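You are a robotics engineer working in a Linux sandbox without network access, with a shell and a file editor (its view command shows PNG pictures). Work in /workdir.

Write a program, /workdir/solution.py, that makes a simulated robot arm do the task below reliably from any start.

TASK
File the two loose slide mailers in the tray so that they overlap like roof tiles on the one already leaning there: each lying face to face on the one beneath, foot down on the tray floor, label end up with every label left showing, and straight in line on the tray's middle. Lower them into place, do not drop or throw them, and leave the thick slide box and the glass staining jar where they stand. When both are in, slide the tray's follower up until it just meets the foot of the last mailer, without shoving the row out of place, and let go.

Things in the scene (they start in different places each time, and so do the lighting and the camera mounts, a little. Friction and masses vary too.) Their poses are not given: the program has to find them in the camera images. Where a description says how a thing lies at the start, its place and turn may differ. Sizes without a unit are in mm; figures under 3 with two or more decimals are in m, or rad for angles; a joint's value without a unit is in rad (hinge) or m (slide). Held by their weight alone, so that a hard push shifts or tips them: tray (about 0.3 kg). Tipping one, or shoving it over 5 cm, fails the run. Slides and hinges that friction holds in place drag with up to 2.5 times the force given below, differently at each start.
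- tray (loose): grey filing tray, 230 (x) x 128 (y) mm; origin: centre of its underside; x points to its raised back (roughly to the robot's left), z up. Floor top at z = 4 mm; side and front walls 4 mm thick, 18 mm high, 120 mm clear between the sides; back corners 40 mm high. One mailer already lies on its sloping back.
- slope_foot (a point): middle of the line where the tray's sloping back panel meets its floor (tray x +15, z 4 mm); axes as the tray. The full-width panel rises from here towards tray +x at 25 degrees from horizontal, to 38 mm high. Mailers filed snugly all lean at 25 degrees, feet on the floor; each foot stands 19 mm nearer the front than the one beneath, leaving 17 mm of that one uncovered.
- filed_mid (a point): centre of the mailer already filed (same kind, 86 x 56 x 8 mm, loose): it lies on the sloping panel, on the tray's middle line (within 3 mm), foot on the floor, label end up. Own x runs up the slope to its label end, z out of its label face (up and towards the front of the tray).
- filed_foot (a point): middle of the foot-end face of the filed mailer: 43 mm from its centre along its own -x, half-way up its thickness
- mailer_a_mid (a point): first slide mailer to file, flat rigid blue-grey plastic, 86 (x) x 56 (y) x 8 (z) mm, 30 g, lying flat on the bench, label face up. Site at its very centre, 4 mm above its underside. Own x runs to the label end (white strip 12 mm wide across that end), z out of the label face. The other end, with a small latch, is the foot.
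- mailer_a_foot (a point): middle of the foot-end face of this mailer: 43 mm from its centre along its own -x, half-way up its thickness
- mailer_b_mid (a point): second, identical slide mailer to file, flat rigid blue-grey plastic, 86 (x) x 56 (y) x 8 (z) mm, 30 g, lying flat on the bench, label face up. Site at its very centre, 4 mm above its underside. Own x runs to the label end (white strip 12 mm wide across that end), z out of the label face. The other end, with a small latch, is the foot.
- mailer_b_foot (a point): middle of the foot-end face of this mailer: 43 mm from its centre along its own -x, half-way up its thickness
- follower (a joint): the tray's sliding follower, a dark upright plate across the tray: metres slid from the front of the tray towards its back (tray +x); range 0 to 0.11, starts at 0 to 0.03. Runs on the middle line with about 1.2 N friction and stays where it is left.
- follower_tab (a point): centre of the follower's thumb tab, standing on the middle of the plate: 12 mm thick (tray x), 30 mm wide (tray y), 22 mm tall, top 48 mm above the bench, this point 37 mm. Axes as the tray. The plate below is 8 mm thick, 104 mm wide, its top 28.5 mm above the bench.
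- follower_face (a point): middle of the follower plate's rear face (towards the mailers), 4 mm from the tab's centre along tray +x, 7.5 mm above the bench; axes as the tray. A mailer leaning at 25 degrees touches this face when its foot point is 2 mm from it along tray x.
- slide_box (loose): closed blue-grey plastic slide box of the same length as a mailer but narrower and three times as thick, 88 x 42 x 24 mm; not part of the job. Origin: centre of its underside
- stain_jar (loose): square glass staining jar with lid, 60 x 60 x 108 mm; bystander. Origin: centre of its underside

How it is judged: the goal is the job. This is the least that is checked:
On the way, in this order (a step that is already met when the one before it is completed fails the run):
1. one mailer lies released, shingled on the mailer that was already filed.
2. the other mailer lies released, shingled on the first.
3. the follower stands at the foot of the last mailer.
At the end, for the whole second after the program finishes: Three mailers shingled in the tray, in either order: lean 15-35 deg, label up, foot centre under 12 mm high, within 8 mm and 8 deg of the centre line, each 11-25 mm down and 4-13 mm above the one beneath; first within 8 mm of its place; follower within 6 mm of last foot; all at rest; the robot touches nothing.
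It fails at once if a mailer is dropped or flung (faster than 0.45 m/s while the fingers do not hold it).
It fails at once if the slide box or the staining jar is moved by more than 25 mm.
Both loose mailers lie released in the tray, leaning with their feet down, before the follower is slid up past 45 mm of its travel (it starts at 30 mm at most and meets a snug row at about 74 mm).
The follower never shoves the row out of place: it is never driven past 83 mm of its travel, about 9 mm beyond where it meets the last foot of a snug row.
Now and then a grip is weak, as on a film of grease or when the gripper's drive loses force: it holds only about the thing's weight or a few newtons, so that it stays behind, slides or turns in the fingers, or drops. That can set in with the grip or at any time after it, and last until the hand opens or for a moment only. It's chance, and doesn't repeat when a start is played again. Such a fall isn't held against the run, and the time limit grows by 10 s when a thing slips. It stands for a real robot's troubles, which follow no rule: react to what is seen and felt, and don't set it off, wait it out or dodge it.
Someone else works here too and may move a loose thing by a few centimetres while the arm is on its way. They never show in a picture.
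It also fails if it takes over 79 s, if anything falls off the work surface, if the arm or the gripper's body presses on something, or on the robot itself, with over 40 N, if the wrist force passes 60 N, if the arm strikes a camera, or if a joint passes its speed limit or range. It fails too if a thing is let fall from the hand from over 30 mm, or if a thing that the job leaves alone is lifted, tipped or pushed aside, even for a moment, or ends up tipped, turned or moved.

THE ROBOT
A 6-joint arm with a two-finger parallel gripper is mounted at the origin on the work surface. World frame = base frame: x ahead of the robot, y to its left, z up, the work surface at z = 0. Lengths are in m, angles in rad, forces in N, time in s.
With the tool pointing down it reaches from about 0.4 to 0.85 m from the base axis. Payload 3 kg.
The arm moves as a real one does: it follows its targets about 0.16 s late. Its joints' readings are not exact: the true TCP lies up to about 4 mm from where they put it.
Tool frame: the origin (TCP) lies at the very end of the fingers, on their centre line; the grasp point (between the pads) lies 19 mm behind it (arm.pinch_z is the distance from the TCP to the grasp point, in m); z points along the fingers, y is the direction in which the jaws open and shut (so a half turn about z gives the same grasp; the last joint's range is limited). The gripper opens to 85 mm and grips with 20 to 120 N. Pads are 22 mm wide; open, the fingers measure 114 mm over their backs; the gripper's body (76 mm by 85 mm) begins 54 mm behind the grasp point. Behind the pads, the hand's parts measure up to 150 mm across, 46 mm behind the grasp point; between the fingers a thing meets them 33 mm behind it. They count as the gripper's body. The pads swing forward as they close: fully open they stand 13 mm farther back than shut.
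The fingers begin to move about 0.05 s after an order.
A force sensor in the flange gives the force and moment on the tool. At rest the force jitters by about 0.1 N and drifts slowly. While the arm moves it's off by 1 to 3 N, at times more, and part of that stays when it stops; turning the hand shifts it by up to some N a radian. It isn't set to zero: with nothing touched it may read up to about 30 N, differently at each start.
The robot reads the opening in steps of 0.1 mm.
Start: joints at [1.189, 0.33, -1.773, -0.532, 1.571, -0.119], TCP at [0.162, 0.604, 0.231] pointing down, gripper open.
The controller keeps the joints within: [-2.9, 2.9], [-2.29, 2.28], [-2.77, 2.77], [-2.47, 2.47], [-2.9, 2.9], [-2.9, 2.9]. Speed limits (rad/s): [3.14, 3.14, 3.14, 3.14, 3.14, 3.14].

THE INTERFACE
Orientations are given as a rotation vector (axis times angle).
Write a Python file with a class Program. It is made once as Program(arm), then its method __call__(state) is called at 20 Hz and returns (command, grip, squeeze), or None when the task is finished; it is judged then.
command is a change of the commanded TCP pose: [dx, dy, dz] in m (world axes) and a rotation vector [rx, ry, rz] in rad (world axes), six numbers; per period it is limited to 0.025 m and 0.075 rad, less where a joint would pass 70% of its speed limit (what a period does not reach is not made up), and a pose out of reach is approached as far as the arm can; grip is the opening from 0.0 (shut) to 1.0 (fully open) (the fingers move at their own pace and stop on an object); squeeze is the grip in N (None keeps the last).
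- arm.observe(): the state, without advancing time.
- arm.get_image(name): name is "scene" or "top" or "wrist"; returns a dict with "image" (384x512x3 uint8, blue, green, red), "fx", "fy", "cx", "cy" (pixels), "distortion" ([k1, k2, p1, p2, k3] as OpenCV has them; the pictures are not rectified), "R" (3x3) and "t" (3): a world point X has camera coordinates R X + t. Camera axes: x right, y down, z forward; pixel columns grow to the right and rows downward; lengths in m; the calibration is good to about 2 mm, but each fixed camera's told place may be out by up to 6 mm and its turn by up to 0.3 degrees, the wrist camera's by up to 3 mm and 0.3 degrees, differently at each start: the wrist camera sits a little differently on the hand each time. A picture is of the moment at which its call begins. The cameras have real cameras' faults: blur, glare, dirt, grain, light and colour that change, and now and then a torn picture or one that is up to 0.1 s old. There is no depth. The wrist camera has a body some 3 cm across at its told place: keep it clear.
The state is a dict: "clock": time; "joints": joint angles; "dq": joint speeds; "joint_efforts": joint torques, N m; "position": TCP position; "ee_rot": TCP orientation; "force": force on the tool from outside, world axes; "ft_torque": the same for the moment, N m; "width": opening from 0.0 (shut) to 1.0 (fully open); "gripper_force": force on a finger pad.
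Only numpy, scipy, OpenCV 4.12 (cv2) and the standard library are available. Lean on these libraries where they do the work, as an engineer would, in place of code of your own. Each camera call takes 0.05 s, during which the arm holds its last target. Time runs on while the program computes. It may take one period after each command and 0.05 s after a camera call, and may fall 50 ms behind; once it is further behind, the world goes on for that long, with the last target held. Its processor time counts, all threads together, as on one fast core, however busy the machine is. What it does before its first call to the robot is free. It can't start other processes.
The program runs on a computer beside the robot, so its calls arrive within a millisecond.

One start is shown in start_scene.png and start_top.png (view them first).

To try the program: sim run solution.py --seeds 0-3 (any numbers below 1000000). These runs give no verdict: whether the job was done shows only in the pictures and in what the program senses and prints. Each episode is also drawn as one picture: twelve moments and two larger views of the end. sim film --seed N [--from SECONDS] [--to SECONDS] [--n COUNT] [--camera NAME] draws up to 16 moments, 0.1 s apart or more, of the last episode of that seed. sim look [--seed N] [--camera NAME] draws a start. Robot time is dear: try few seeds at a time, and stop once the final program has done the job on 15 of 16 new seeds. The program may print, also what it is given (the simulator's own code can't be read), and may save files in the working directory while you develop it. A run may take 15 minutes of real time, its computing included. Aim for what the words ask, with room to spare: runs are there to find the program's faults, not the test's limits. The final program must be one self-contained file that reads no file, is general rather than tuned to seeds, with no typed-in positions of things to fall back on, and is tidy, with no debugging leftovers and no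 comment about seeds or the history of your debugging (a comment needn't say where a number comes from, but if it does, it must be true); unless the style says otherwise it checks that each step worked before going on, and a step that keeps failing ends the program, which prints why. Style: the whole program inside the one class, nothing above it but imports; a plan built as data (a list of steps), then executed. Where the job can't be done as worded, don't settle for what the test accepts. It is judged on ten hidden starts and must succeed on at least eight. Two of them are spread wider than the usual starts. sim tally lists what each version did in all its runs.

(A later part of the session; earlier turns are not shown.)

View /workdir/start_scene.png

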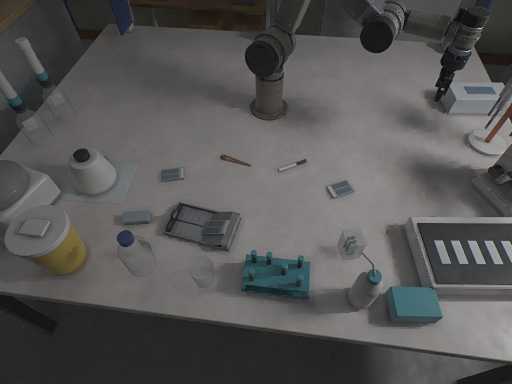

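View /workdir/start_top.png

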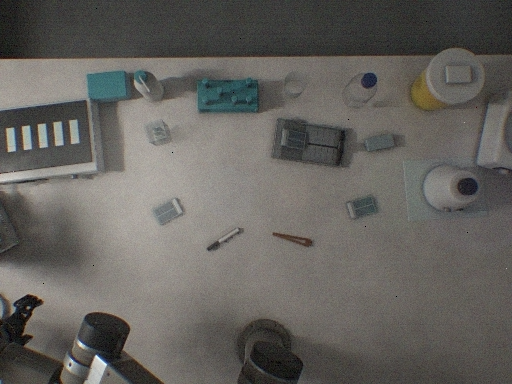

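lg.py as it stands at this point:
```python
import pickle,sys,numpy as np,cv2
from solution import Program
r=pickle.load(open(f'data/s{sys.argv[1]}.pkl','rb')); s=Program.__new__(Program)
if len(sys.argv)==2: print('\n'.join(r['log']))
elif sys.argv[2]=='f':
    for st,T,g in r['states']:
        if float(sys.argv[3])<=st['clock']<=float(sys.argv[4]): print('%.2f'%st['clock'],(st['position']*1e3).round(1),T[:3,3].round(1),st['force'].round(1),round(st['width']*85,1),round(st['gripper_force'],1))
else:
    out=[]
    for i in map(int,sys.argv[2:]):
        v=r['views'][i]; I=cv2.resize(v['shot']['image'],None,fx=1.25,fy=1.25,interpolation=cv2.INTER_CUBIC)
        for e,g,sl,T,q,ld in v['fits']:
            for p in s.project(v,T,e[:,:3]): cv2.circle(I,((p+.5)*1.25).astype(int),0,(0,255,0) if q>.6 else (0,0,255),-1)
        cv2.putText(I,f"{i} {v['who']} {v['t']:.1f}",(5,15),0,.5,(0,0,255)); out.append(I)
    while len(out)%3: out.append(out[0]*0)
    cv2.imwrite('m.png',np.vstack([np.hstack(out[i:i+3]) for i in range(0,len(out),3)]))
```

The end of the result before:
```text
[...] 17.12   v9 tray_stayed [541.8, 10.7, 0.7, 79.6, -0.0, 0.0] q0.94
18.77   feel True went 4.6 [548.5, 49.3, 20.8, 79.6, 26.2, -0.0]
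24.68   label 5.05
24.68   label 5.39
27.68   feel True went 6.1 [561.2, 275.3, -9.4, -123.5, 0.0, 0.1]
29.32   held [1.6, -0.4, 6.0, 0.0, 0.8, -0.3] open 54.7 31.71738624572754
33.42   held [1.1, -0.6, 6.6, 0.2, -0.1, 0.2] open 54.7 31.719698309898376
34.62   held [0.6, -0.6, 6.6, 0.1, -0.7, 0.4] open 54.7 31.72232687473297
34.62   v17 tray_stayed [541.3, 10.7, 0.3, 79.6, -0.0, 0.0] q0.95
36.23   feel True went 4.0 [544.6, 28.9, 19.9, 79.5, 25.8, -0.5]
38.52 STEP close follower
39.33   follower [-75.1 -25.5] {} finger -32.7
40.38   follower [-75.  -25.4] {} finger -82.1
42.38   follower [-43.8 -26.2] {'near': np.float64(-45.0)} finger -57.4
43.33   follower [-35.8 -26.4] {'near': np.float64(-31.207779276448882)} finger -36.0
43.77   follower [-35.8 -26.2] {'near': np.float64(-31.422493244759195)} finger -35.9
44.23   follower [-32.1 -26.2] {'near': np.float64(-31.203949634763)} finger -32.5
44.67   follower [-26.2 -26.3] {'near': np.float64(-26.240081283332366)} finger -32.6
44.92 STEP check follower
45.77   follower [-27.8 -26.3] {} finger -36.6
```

```bash
cd /workdir; for i in 2 4 5; do python3 lg.py $i | head -9; done; python3 lg.py 3 | sed -n '/STEP close/,$p' | head -70; python3 lg.py 6 | sed -n '/STEP find mailer 2/,$p'|head -120;  python3 lg.py 7 | sed -n '/STEP close/,$p'; python3 lg.py 2 0 1 5; cp m.png a.png; python3 lg.py 4 0 1 5; cp m.png b.png; python3 lg.py 5 0 1 5; python3 -c "
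import cv2,numpy as np
cv2.imwrite('m2.png',np.vstack([cv2.imread(f)[:,:1280] for f in('a.png','b.png','m.png')]))"; python3 lg.py 6 0 11 13 15 29 30; cp m.png a.png;  python3 lg.py 7 21 22 25;python3 -c "
import cv2,numpy as np
cv2.imwrite('m.png',np.vstack([cv2.imread(f) for f in('a.png','m.png')]))"
```

View /workdir/m2.png

View /workdir/m.png

```text
0.00 STEP survey
0.50 STEP measure tray
4.47   v1 best_fit [630.0, -18.8, 25.9, 74.3, 24.7, -1.3] q0.24
4.47   v1 best_fit [628.3, 1.1, 28.5, 74.0, 24.7, 0.9] q0.68
4.47   v1 best_fit [671.3, -0.9, 25.6, 76.7, 23.2, 4.1] q0.31
4.62   v2 best_fit [630.1, -18.7, 26.0, 73.5, 24.6, -1.0] q0.28
4.62   v2 best_fit [628.3, 1.2, 28.5, 74.0, 24.8, 0.8] q0.68
4.62   v2 best_fit [671.2, -3.0, 29.4, 85.6, 24.9, 0.1] q0.17
4.78   v3 best_fit [629.9, -18.8, 25.9, 73.5, 24.8, -0.9] q0.28
0.00 STEP survey
0.50 STEP measure tray
4.03   v1 best_fit [615.9, 117.9, 17.6, 73.6, 24.6, -0.8] q0.65
4.03   v1 best_fit [593.9, 137.3, 21.5, 74.1, 24.4, 2.2] q0.78
4.03   v1 best_fit [657.8, 130.2, 30.0, 91.2, 25.2, -2.0] q0.19
4.03   v1 best_fit [576.0, 88.6, 1.6, 74.4, -0.0, 0.0] q0.18
4.03   v1 best_fit [599.9, 66.0, -2.4, 73.4, -0.0, 0.0] q0.18
4.25   v2 best_fit [615.9, 117.7, 17.2, 73.6, 24.6, -0.5] q0.64
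4.25   v2 best_fit [593.9, 137.2, 22.6, 73.9, 24.7, 2.0] q0.75
0.00 STEP survey
0.50 STEP measure tray
3.83   v1 best_fit [558.6, 187.2, 17.6, 81.8, 24.7, -1.4] q0.29
3.83   v1 best_fit [511.4, 224.0, 33.0, 81.9, 25.1, -1.9] q0.49
3.83   v1 best_fit [561.9, 209.5, 27.0, 81.8, 25.0, -1.9] q0.68
3.98   v2 best_fit [558.0, 183.5, 16.1, 81.7, 24.5, -1.6] q0.28
3.98   v2 best_fit [511.3, 224.4, 32.4, 81.7, 26.5, -1.4] q0.47
3.98   v2 best_fit [561.9, 209.4, 27.3, 81.6, 25.2, -1.5] q0.68
4.12   v3 best_fit [558.1, 184.0, 16.1, 81.5, 24.9, -1.4] q0.19
36.64 STEP close follower
39.94   v19 best_fit [545.2, -90.4, 25.1, 93.7, 26.1, -0.1] q1.00
39.94   v19 best_fit [545.1, -105.6, -0.4, 93.7, -0.0, 0.0] q0.94
39.94   follower [-94.1 -25.5] {} finger -33.0
40.89   v20 best_fit [544.3, -90.4, 25.2, 93.7, 26.0, 0.3] q1.00
40.89   v20 best_fit [544.3, -105.5, -1.3, 93.7, -0.0, 0.0] q1.00
40.89   follower [-95.9 -25.6] {} finger -100.9
42.74   v21 best_fit [544.9, -85.1, 18.3, 93.7, 25.2, -0.1] q0.64
42.74   v21 best_fit [544.9, -85.0, 18.4, 93.6, 24.6, -0.1] q0.64
42.74   v21 best_fit [568.0, -42.3, 25.1, 113.7, 25.0, 0.0] q0.00
42.89   v22 best_fit [544.9, -85.0, 18.4, 93.8, 25.1, -0.1] q0.64
42.89   v22 best_fit [544.9, -84.9, 18.4, 93.7, 24.8, -0.2] q0.64
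42.89   v22 best_fit [564.1, -46.8, 26.9, 116.9, 25.0, -1.5] q0.15
43.04   v23 best_fit [544.9, -85.0, 18.4, 93.8, 25.4, -0.3] q0.64
43.04   v23 best_fit [545.1, -84.9, 17.8, 93.9, 25.2, -2.3] q0.65
43.04   v23 best_fit [568.0, -42.3, 25.1, 113.7, 25.0, 0.0] q0.00
43.19   v24 best_fit [544.9, -84.8, 18.6, 93.7, 24.4, 0.1] q0.64
43.19   v24 best_fit [544.9, -84.6, 18.6, 93.7, 23.7, -0.2] q0.64
43.19   v24 best_fit [568.0, -42.3, 25.1, 113.7, 25.0, 0.0] q0.00
43.89 STEP close follower
44.69   v25 best_fit [545.2, -87.2, 18.6, 93.9, 25.4, 0.5] q0.00
44.69   v25 best_fit [544.3, -71.8, 24.5, 93.7, 25.7, 0.1] q1.00
44.69   v25 best_fit [544.2, -86.6, -0.9, 93.8, -0.0, 0.0] q0.99
44.69   follower [-85.1 -25.9] {} finger -52.9
45.69   v26 best_fit [543.9, -71.8, 24.9, 93.8, 25.6, 0.2] q1.00
45.69   v26 best_fit [543.8, -86.5, -1.3, 93.8, -0.0, 0.0] q1.00
45.69   follower [-84.5 -26. ] {} finger -91.3
47.54   v27 best_fit [544.7, -68.5, 18.3, 94.1, 25.8, 0.5] q0.65
47.54   v27 best_fit [544.7, -68.5, 18.3, 94.2, 25.4, 0.4] q0.65
47.54   v27 best_fit [566.5, -26.3, 32.1, 109.2, 25.3, -0.6] q0.15
47.69   v28 best_fit [544.7, -68.3, 18.3, 94.1, 25.6, 0.6] q0.65
47.69   v28 best_fit [544.7, -68.3, 18.3, 94.1, 25.3, 0.5] q0.65
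47.69   v28 best_fit [515.0, -152.3, 22.9, 113.4, 24.5, 2.0] q0.33
47.84   v29 best_fit [544.7, -68.4, 18.2, 94.1, 25.7, 0.5] q0.65
47.84   v29 best_fit [544.7, -68.3, 18.3, 94.1, 25.4, 0.4] q0.65
47.84   v29 best_fit [513.5, -153.2, 19.2, 116.8, 24.4, 1.2] q0.23
47.99   v30 best_fit [544.7, -68.4, 18.4, 94.1, 25.8, 0.6] q0.65
47.99   v30 best_fit [544.7, -68.3, 18.4, 94.1, 25.3, 0.5] q0.65
47.99   v30 best_fit [566.3, -25.9, 32.7, 108.5, 24.6, -0.5] q0.23
48.69 STEP close follower
49.44   v31 best_fit [544.8, -68.6, 18.9, 94.0, 25.2, 0.1] q0.64
49.44   v31 best_fit [543.9, -55.3, 24.5, 94.1, 25.9, -0.3] q1.00
49.44   v31 best_fit [543.8, -70.0, -0.5, 94.0, -0.0, 0.0] q1.00
49.44   follower [-72.1 -26. ] {} finger -50.1
50.39   v32 best_fit [543.7, -55.2, 24.3, 94.0, 26.6, -0.1] q1.00
50.39   v32 best_fit [543.6, -69.8, -1.2, 94.0, -0.0, 0.0] q1.00
50.39   follower [-71.9 -25.9] {} finger -78.0
52.24   v33 best_fit [544.4, -53.1, 18.3, 94.2, 25.3, -0.3] q0.62
52.24   v33 best_fit [543.0, -34.4, 27.3, 94.1, 25.0, 0.3] q0.68
52.24   v33 best_fit [514.4, -118.0, 24.1, 109.0, 25.0, 0.0] q0.00
52.39   v34 best_fit [544.4, -53.1, 18.2, 94.2, 25.7, -0.2] q0.62
52.39   v34 best_fit [543.0, -34.3, 27.4, 94.1, 25.2, 0.2] q0.68
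52.39   v34 best_fit [513.6, -118.4, 17.0, 101.9, 24.5, 2.7] q0.22
52.54   v35 best_fit [544.4, -53.1, 18.2, 94.2, 25.7, -0.1] q0.62
52.54   v35 best_fit [543.0, -34.2, 27.4, 94.1, 25.2, 0.3] q0.68
52.54   v35 best_fit [513.3, -117.7, 18.1, 103.7, 24.6, 1.7] q0.24
52.69   v36 best_fit [544.4, -53.1, 18.2, 94.3, 25.8, -0.2] q0.65
52.69   v36 best_fit [543.4, -40.3, 24.4, 94.1, 25.7, 0.3] q1.00
52.69   v36 best_fit [543.4, -54.8, -1.4, 94.1, -0.0, 0.0] q1.00
52.69   follower [-44.5 -26.3] {'near': np.float64(-41.875)} finger -56.6
53.64   v37 best_fit [544.2, -39.4, 18.6, 94.2, 25.4, 0.2] q0.64
53.64   v37 best_fit [543.3, -27.0, 24.3, 94.2, 25.7, 0.1] q1.00
53.64   v37 best_fit [543.2, -41.5, -1.3, 94.2, -0.0, 0.0] q0.97
53.64   follower [-27.8 -26.3] {'near': np.float64(-31.32280683317886)} finger -44.7
54.44   v38 best_fit [543.6, -24.2, 18.7, 94.3, 25.4, 0.1] q0.64
54.44   v38 best_fit [542.7, -11.9, 24.4, 94.3, 25.3, 0.3] q1.00
54.44   v38 best_fit [542.7, -26.3, -1.3, 94.3, -0.0, 0.0] q0.94
54.44   follower [-27.9 -26.5] {'near': np.float64(-26.337122719541)} finger -41.5
55.14   v39 best_fit [543.2, -9.2, 18.7, 94.4, 25.4, 0.2] q0.62
55.14   v39 best_fit [542.3, 3.1, 24.3, 94.4, 25.3, 0.2] q1.00
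22.27 STEP find mailer 2
25.02   v11 fit_loose [507.6, -367.4, 3.0, 128.8, 5.1, -9.3] q0.58
25.02   v11 fit_loose [494.9, -171.8, 4.0, 48.0, -0.0, 0.0] q0.00
25.02   v11 fit_loose [593.9, -273.5, 4.8, 35.0, -4.5, 3.8] q0.14
25.17   v12 fit_loose [452.3, -198.1, 4.0, 54.0, -0.0, 0.0] q0.00
25.17   v12 fit_loose [497.5, -248.2, 4.0, 54.0, -0.0, 0.0] q0.00
25.17   v12 fit_loose [507.3, -371.4, -4.1, 126.0, 1.7, -3.9] q0.58
25.17   v12 fit_loose [506.8, -373.1, -6.5, 124.9, -0.0, 0.0] q0.55
27.72   v13 fit_loose [482.1, -567.3, 5.3, 34.9, 8.1, -3.8] q0.59
27.72   v13 fit_loose [572.9, -693.3, 2.0, 42.0, 15.9, 1.0] q0.36
27.72   v13 fit_loose [547.1, -767.4, -1.7, 71.2, -14.3, 10.6] q0.37
27.87   v14 fit_loose [480.0, -551.8, 2.7, 67.3, -6.0, -6.1] q0.50
27.87   v14 fit_loose [461.1, -659.9, -13.2, 162.5, -7.8, -10.8] q0.39
27.87   v14 fit_loose [535.5, -659.1, 5.4, 23.9, -16.5, -8.3] q0.44
31.37   v15 fit_loose [518.6, 227.5, 8.3, 96.2, 8.5, -17.2] q0.33
31.37   v15 fit_loose [432.9, 180.5, 4.0, 12.0, -0.0, 0.0] q0.00
31.37   v15 fit_loose [515.2, 265.0, -3.0, 95.9, 4.2, 33.1] q0.23
31.57   v16 fit_loose [519.8, 211.6, -0.3, 5.9, 3.5, -8.7] q0.52
31.57   v16 fit_loose [515.4, 264.0, 0.4, 96.0, 2.4, 33.1] q0.27
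31.57   v16 fit_loose [584.9, 194.4, 4.0, 174.0, -0.0, 0.0] q0.00
31.87 STEP find mailer 2
38.69   v18 fit_loose [503.1, -369.9, 17.1, 120.4, 12.2, 11.3] q0.40
38.69   v18 fit_loose [588.9, -408.4, 4.0, 48.0, -0.0, 0.0] q0.00
38.69   v18 fit_loose [477.8, -257.1, 4.0, 60.0, -0.0, 0.0] q0.00
38.84   v19 fit_loose [501.4, -372.9, 2.7, 34.3, -2.6, 2.7] q1.00
38.84   v19 fit_loose [501.5, -373.0, 3.2, 34.4, -0.0, 0.0] q1.00
38.84   label 5.62
38.84   label 5.25
38.84 STEP pick mailer 2
39.99   v20 fit_loose [502.0, -373.2, 2.6, 34.7, -0.7, 0.7] q1.00
39.99   v20 fit_loose [502.1, -373.1, 3.0, 34.8, -0.0, 0.0] q1.00
41.74   feel True went 5.7 [502.3, -373.0, -9.4, 34.8, 0.0, -0.0]
42.39   v21 fit_loose [502.2, -373.2, 2.4, 34.7, -0.3, -0.2] q1.00
42.39   v21 fit_loose [502.2, -373.1, 2.5, 34.7, -0.0, 0.0] q1.00
43.39   v22 best_fit [502.5, -373.8, 22.3, 34.8, -1.2, 0.2] q0.96
43.39   held [-0.2, -1.0, 7.3, -0.0, -1.2, 0.2] open 54.7 31.733399033546448
43.39 STEP lay mailer 2
45.59   v23 best_fit [674.8, -76.9, 20.9, 85.7, 24.1, -0.2] q0.75
45.59   v23 best_fit [675.4, -69.6, 23.7, 85.8, 25.2, -0.5] q1.00
45.59   v23 best_fit [671.7, -103.1, -0.1, 85.4, -0.0, 0.0] q0.96
45.64   v24 best_fit [668.1, -155.9, 132.7, 84.0, -0.6, 0.4] q0.92
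45.64   held [-0.3, -0.9, 7.1, -0.0, -0.6, 0.4] open 54.7 31.743932962417603
46.84   v25 best_fit [673.7, -87.8, 66.2, 85.4, 24.4, 0.4] q0.92
46.84   held [-0.9, -0.9, 7.1, -0.2, -1.2, 0.8] open 54.7 31.74686908721924
46.84   v25 tray_stayed [673.4, -103.4, 1.0, 85.5, -0.0, 0.0] q0.89
48.34   feel True went 5.0 [673.1, -83.6, 19.7, 85.6, 26.2, -0.8]
48.94 STEP check mailer 2
50.64   v26 best_fit [672.6, -87.9, 25.2, 85.6, 25.2, 0.3] q1.00
50.64   v26 best_fit [671.9, -102.9, -0.4, 85.5, -0.0, 0.0] q0.98
50.64 STEP close follower
51.44   v27 best_fit [672.5, -88.0, 25.0, 85.7, 25.6, 0.4] q1.00
51.44   v27 best_fit [671.7, -103.0, -0.2, 85.5, -0.0, 0.0] q0.95
51.44   follower [-90.2 -25.8] {} finger -32.5
52.39   v28 best_fit [671.6, -87.7, 24.9, 85.8, 25.4, 0.9] q1.00
52.39   v28 best_fit [670.9, -102.8, -1.1, 85.5, -0.0, 0.0] q1.00
52.39   follower [-90.  -25.8] {} finger -96.6
54.19   v29 best_fit [673.0, -85.5, 18.1, 86.3, 30.6, -0.3] q0.82
54.19   v29 best_fit [640.2, -80.7, 23.3, 85.6, 24.0, -2.0] q0.40
54.19   v29 best_fit [700.6, -83.8, 31.6, 99.6, 26.3, 0.4] q0.26
54.19   v29 best_fit [672.2, -99.0, -1.0, 85.7, -0.0, 0.0] q0.56
54.19   v29 best_fit [671.9, -102.6, -1.0, 85.8, -0.0, 0.0] q0.47
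54.19   follower [-63.5 -25.4] {'near': np.float64(-60.0)} finger -64.2
55.27   v30 best_fit [670.6, -87.8, 16.7, 83.9, 29.9, 2.5] q0.38
55.27   v30 best_fit [631.5, -132.8, 15.0, 85.2, 25.0, 0.8] q0.47
55.27   v30 best_fit [706.4, -148.2, 20.2, 70.7, 26.5, 0.4] q0.33
55.42   v31 best_fit [670.5, -87.6, 15.7, 84.4, 29.7, 1.9] q0.41
55.42   v31 best_fit [631.2, -134.2, 5.6, 87.5, 25.8, -1.5] q0.52
55.42   v31 best_fit [704.6, -149.4, 17.3, 71.7, 25.1, -0.2] q0.24
55.57   v32 best_fit [670.5, -87.6, 15.4, 84.6, 29.6, 1.2] q0.33
55.57   v32 best_fit [630.9, -137.0, 12.6, 87.2, 25.2, -1.0] q0.42
55.57   v32 best_fit [702.9, -147.8, 18.8, 74.0, 25.4, -1.2] q0.29
55.72   v33 best_fit [672.6, -87.8, 7.3, 82.9, 25.3, 3.9] q0.39
55.72   v33 best_fit [631.4, -132.2, 15.7, 84.6, 24.6, 1.1] q0.49
55.72   v33 best_fit [704.9, -147.2, 16.1, 60.9, 26.5, 2.8] q0.42
56.42 STEP close follower
56.92   v34 best_fit [670.8, -88.2, 18.0, 83.1, 31.0, 2.7] q0.40
56.92   v34 best_fit [708.0, -149.4, 12.7, 80.6, 26.8, 0.8] q0.48
56.92   v34 best_fit [631.3, -134.7, 13.2, 87.9, 26.2, -2.0] q0.49
57.07   v35 best_fit [671.7, -87.1, 13.9, 80.7, 29.0, 3.0] q0.24
57.07   v35 best_fit [632.3, -135.7, 7.8, 85.0, 24.0, 0.8] q0.52
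57.07   v35 best_fit [706.9, -140.1, 12.0, 86.9, 24.8, 0.9] q0.56
57.22   v36 best_fit [671.4, -87.9, 16.8, 81.9, 28.9, 3.3] q0.35
57.22   v36 best_fit [631.2, -134.4, 13.8, 87.6, 25.8, -1.8] q0.53
57.22   v36 best_fit [704.4, -138.3, 19.8, 93.4, 23.6, -1.7] q0.41
57.37   v37 best_fit [672.0, -86.1, 14.8, 80.8, 26.4, 2.6] q0.41
57.37   v37 best_fit [707.2, -146.4, 18.8, 83.3, 28.5, 0.8] q0.57
57.37   v37 best_fit [631.1, -134.0, 15.8, 88.2, 26.7, -1.9] q0.53
57.67 STEP close follower
58.17   v38 best_fit [671.3, -86.8, 16.3, 79.5, 30.6, 3.4] q0.27
58.17   v38 best_fit [630.3, -134.1, 14.3, 89.0, 26.8, -2.5] q0.56
58.17   v38 best_fit [706.2, -139.2, 15.3, 88.8, 25.2, -0.2] q0.44
58.32   v39 best_fit [671.0, -89.2, 14.1, 83.1, 31.7, 2.5] q0.36
58.32   v39 best_fit [631.3, -135.6, 5.9, 84.6, 24.2, 1.2] q0.49
58.32   v39 best_fit [707.4, -139.7, 13.5, 86.4, 25.8, 0.9] q0.58
58.47   v40 best_fit [670.9, -88.7, 14.4, 83.0, 30.7, 2.4] q0.44
58.47   v40 best_fit [631.2, -134.0, 14.6, 87.8, 26.7, -1.8] q0.53
58.47   v40 best_fit [707.0, -143.6, 20.1, 70.5, 26.5, 0.4] q0.31
58.62   v41 best_fit [671.1, -88.4, 15.8, 82.5, 30.9, 2.9] q0.39
58.62   v41 best_fit [707.1, -145.9, 15.6, 81.8, 27.1, -0.3] q0.46
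58.62   v41 best_fit [631.9, -135.5, 9.2, 85.0, 25.0, 0.9] q0.56
58.92 STEP close follower
59.42   v42 best_fit [670.7, -88.5, 16.4, 82.7, 32.2, 2.8] q0.39
59.42   v42 best_fit [706.9, -139.9, 21.2, 84.0, 23.7, 1.7] q0.57
59.42   v42 best_fit [632.5, -135.3, 8.9, 85.4, 25.3, -0.5] q0.54
59.57   v43 best_fit [671.7, -85.6, 16.9, 80.4, 27.0, 3.2] q0.37
59.57   v43 best_fit [708.5, -140.9, 17.4, 82.3, 22.9, 3.4] q0.59
59.57   v43 best_fit [631.7, -134.4, 12.7, 86.6, 26.5, -1.7] q0.52
59.72   v44 best_fit [671.4, -85.3, 17.1, 78.2, 28.4, 4.0] q0.41
59.72   v44 best_fit [707.4, -147.1, 15.3, 80.3, 29.7, 0.3] q0.42
59.72   v44 best_fit [633.8, -135.5, 7.8, 81.7, 23.9, 1.2] q0.48
59.87   v45 best_fit [671.2, -88.9, 15.1, 79.8, 30.5, 3.2] q0.38
59.87   v45 best_fit [708.2, -142.5, 17.1, 82.7, 26.4, 2.5] q0.46
59.87   v45 best_fit [634.2, -134.9, 11.0, 83.5, 25.2, 0.6] q0.51
38.52 STEP close follower
39.33   v19 best_fit [543.8, 26.0, 25.6, 79.7, 25.0, 0.3] q1.00
39.33   v19 best_fit [539.8, 10.9, -0.3, 79.6, -0.0, 0.0] q0.99
39.33   follower [-75.1 -25.5] {} finger -32.7
40.38   v20 best_fit [543.0, 26.3, 25.4, 79.6, 25.6, 0.5] q1.00
40.38   v20 best_fit [539.1, 11.3, -1.0, 79.6, -0.0, 0.0] q1.00
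40.38   follower [-75.  -25.4] {} finger -82.1
42.23   v21 best_fit [544.1, 27.0, 20.1, 79.9, 24.4, 0.7] q0.64
42.23   v21 best_fit [547.0, 43.2, 27.6, 80.1, 25.0, 0.3] q0.68
42.23   v21 best_fit [569.8, -42.3, 25.3, 67.9, 25.9, 1.2] q0.21
42.38   v22 best_fit [544.2, 27.2, 20.1, 79.9, 24.2, 0.6] q0.68
42.38   v22 best_fit [546.1, 37.5, 24.7, 80.1, 25.4, -0.2] q1.00
42.38   v22 best_fit [542.3, 23.3, -1.0, 80.1, -0.0, 0.0] q0.96
42.38   follower [-43.8 -26.2] {'near': np.float64(-45.0)} finger -57.4
43.33   v23 best_fit [545.9, 32.6, 20.4, 80.1, 24.5, -0.0] q0.64
43.33   v23 best_fit [547.6, 42.1, 24.7, 80.3, 24.9, 0.0] q1.00
43.33   v23 best_fit [543.9, 28.0, -0.8, 80.2, -0.0, 0.0] q0.95
43.33   follower [-35.8 -26.4] {'near': np.float64(-31.207779276448882)} finger -36.0
43.77   v24 best_fit [547.3, 37.4, 20.8, 80.6, 24.4, 0.8] q0.61
43.77   v24 best_fit [548.9, 46.5, 24.9, 80.6, 25.3, 0.4] q1.00
43.77   v24 best_fit [545.3, 32.2, -0.8, 80.5, -0.0, 0.0] q0.95
43.77   follower [-35.8 -26.2] {'near': np.float64(-31.422493244759195)} finger -35.9
44.23   v25 best_fit [549.4, 47.7, 24.9, 80.7, 25.2, 0.4] q1.00
44.23   v25 best_fit [545.9, 33.4, -0.8, 80.6, -0.0, 0.0] q0.95
44.23   follower [-32.1 -26.2] {'near': np.float64(-31.203949634763)} finger -32.5
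44.67   v26 best_fit [549.3, 44.5, 20.6, 80.8, 24.6, 0.4] q0.60
44.67   v26 best_fit [550.8, 53.6, 24.9, 80.9, 25.2, 0.2] q1.00
44.67   v26 best_fit [547.3, 39.4, -0.8, 80.8, -0.0, 0.0] q0.93
44.67   follower [-26.2 -26.3] {'near': np.float64(-26.240081283332366)} finger -32.6
44.92 STEP check follower
45.77   v27 best_fit [550.8, 53.6, 25.1, 80.9, 25.0, 0.2] q1.00
45.77   v27 best_fit [547.3, 39.4, -0.5, 80.9, -0.0, 0.0] q0.98
45.77   follower [-27.8 -26.3] {} finger -36.6
```

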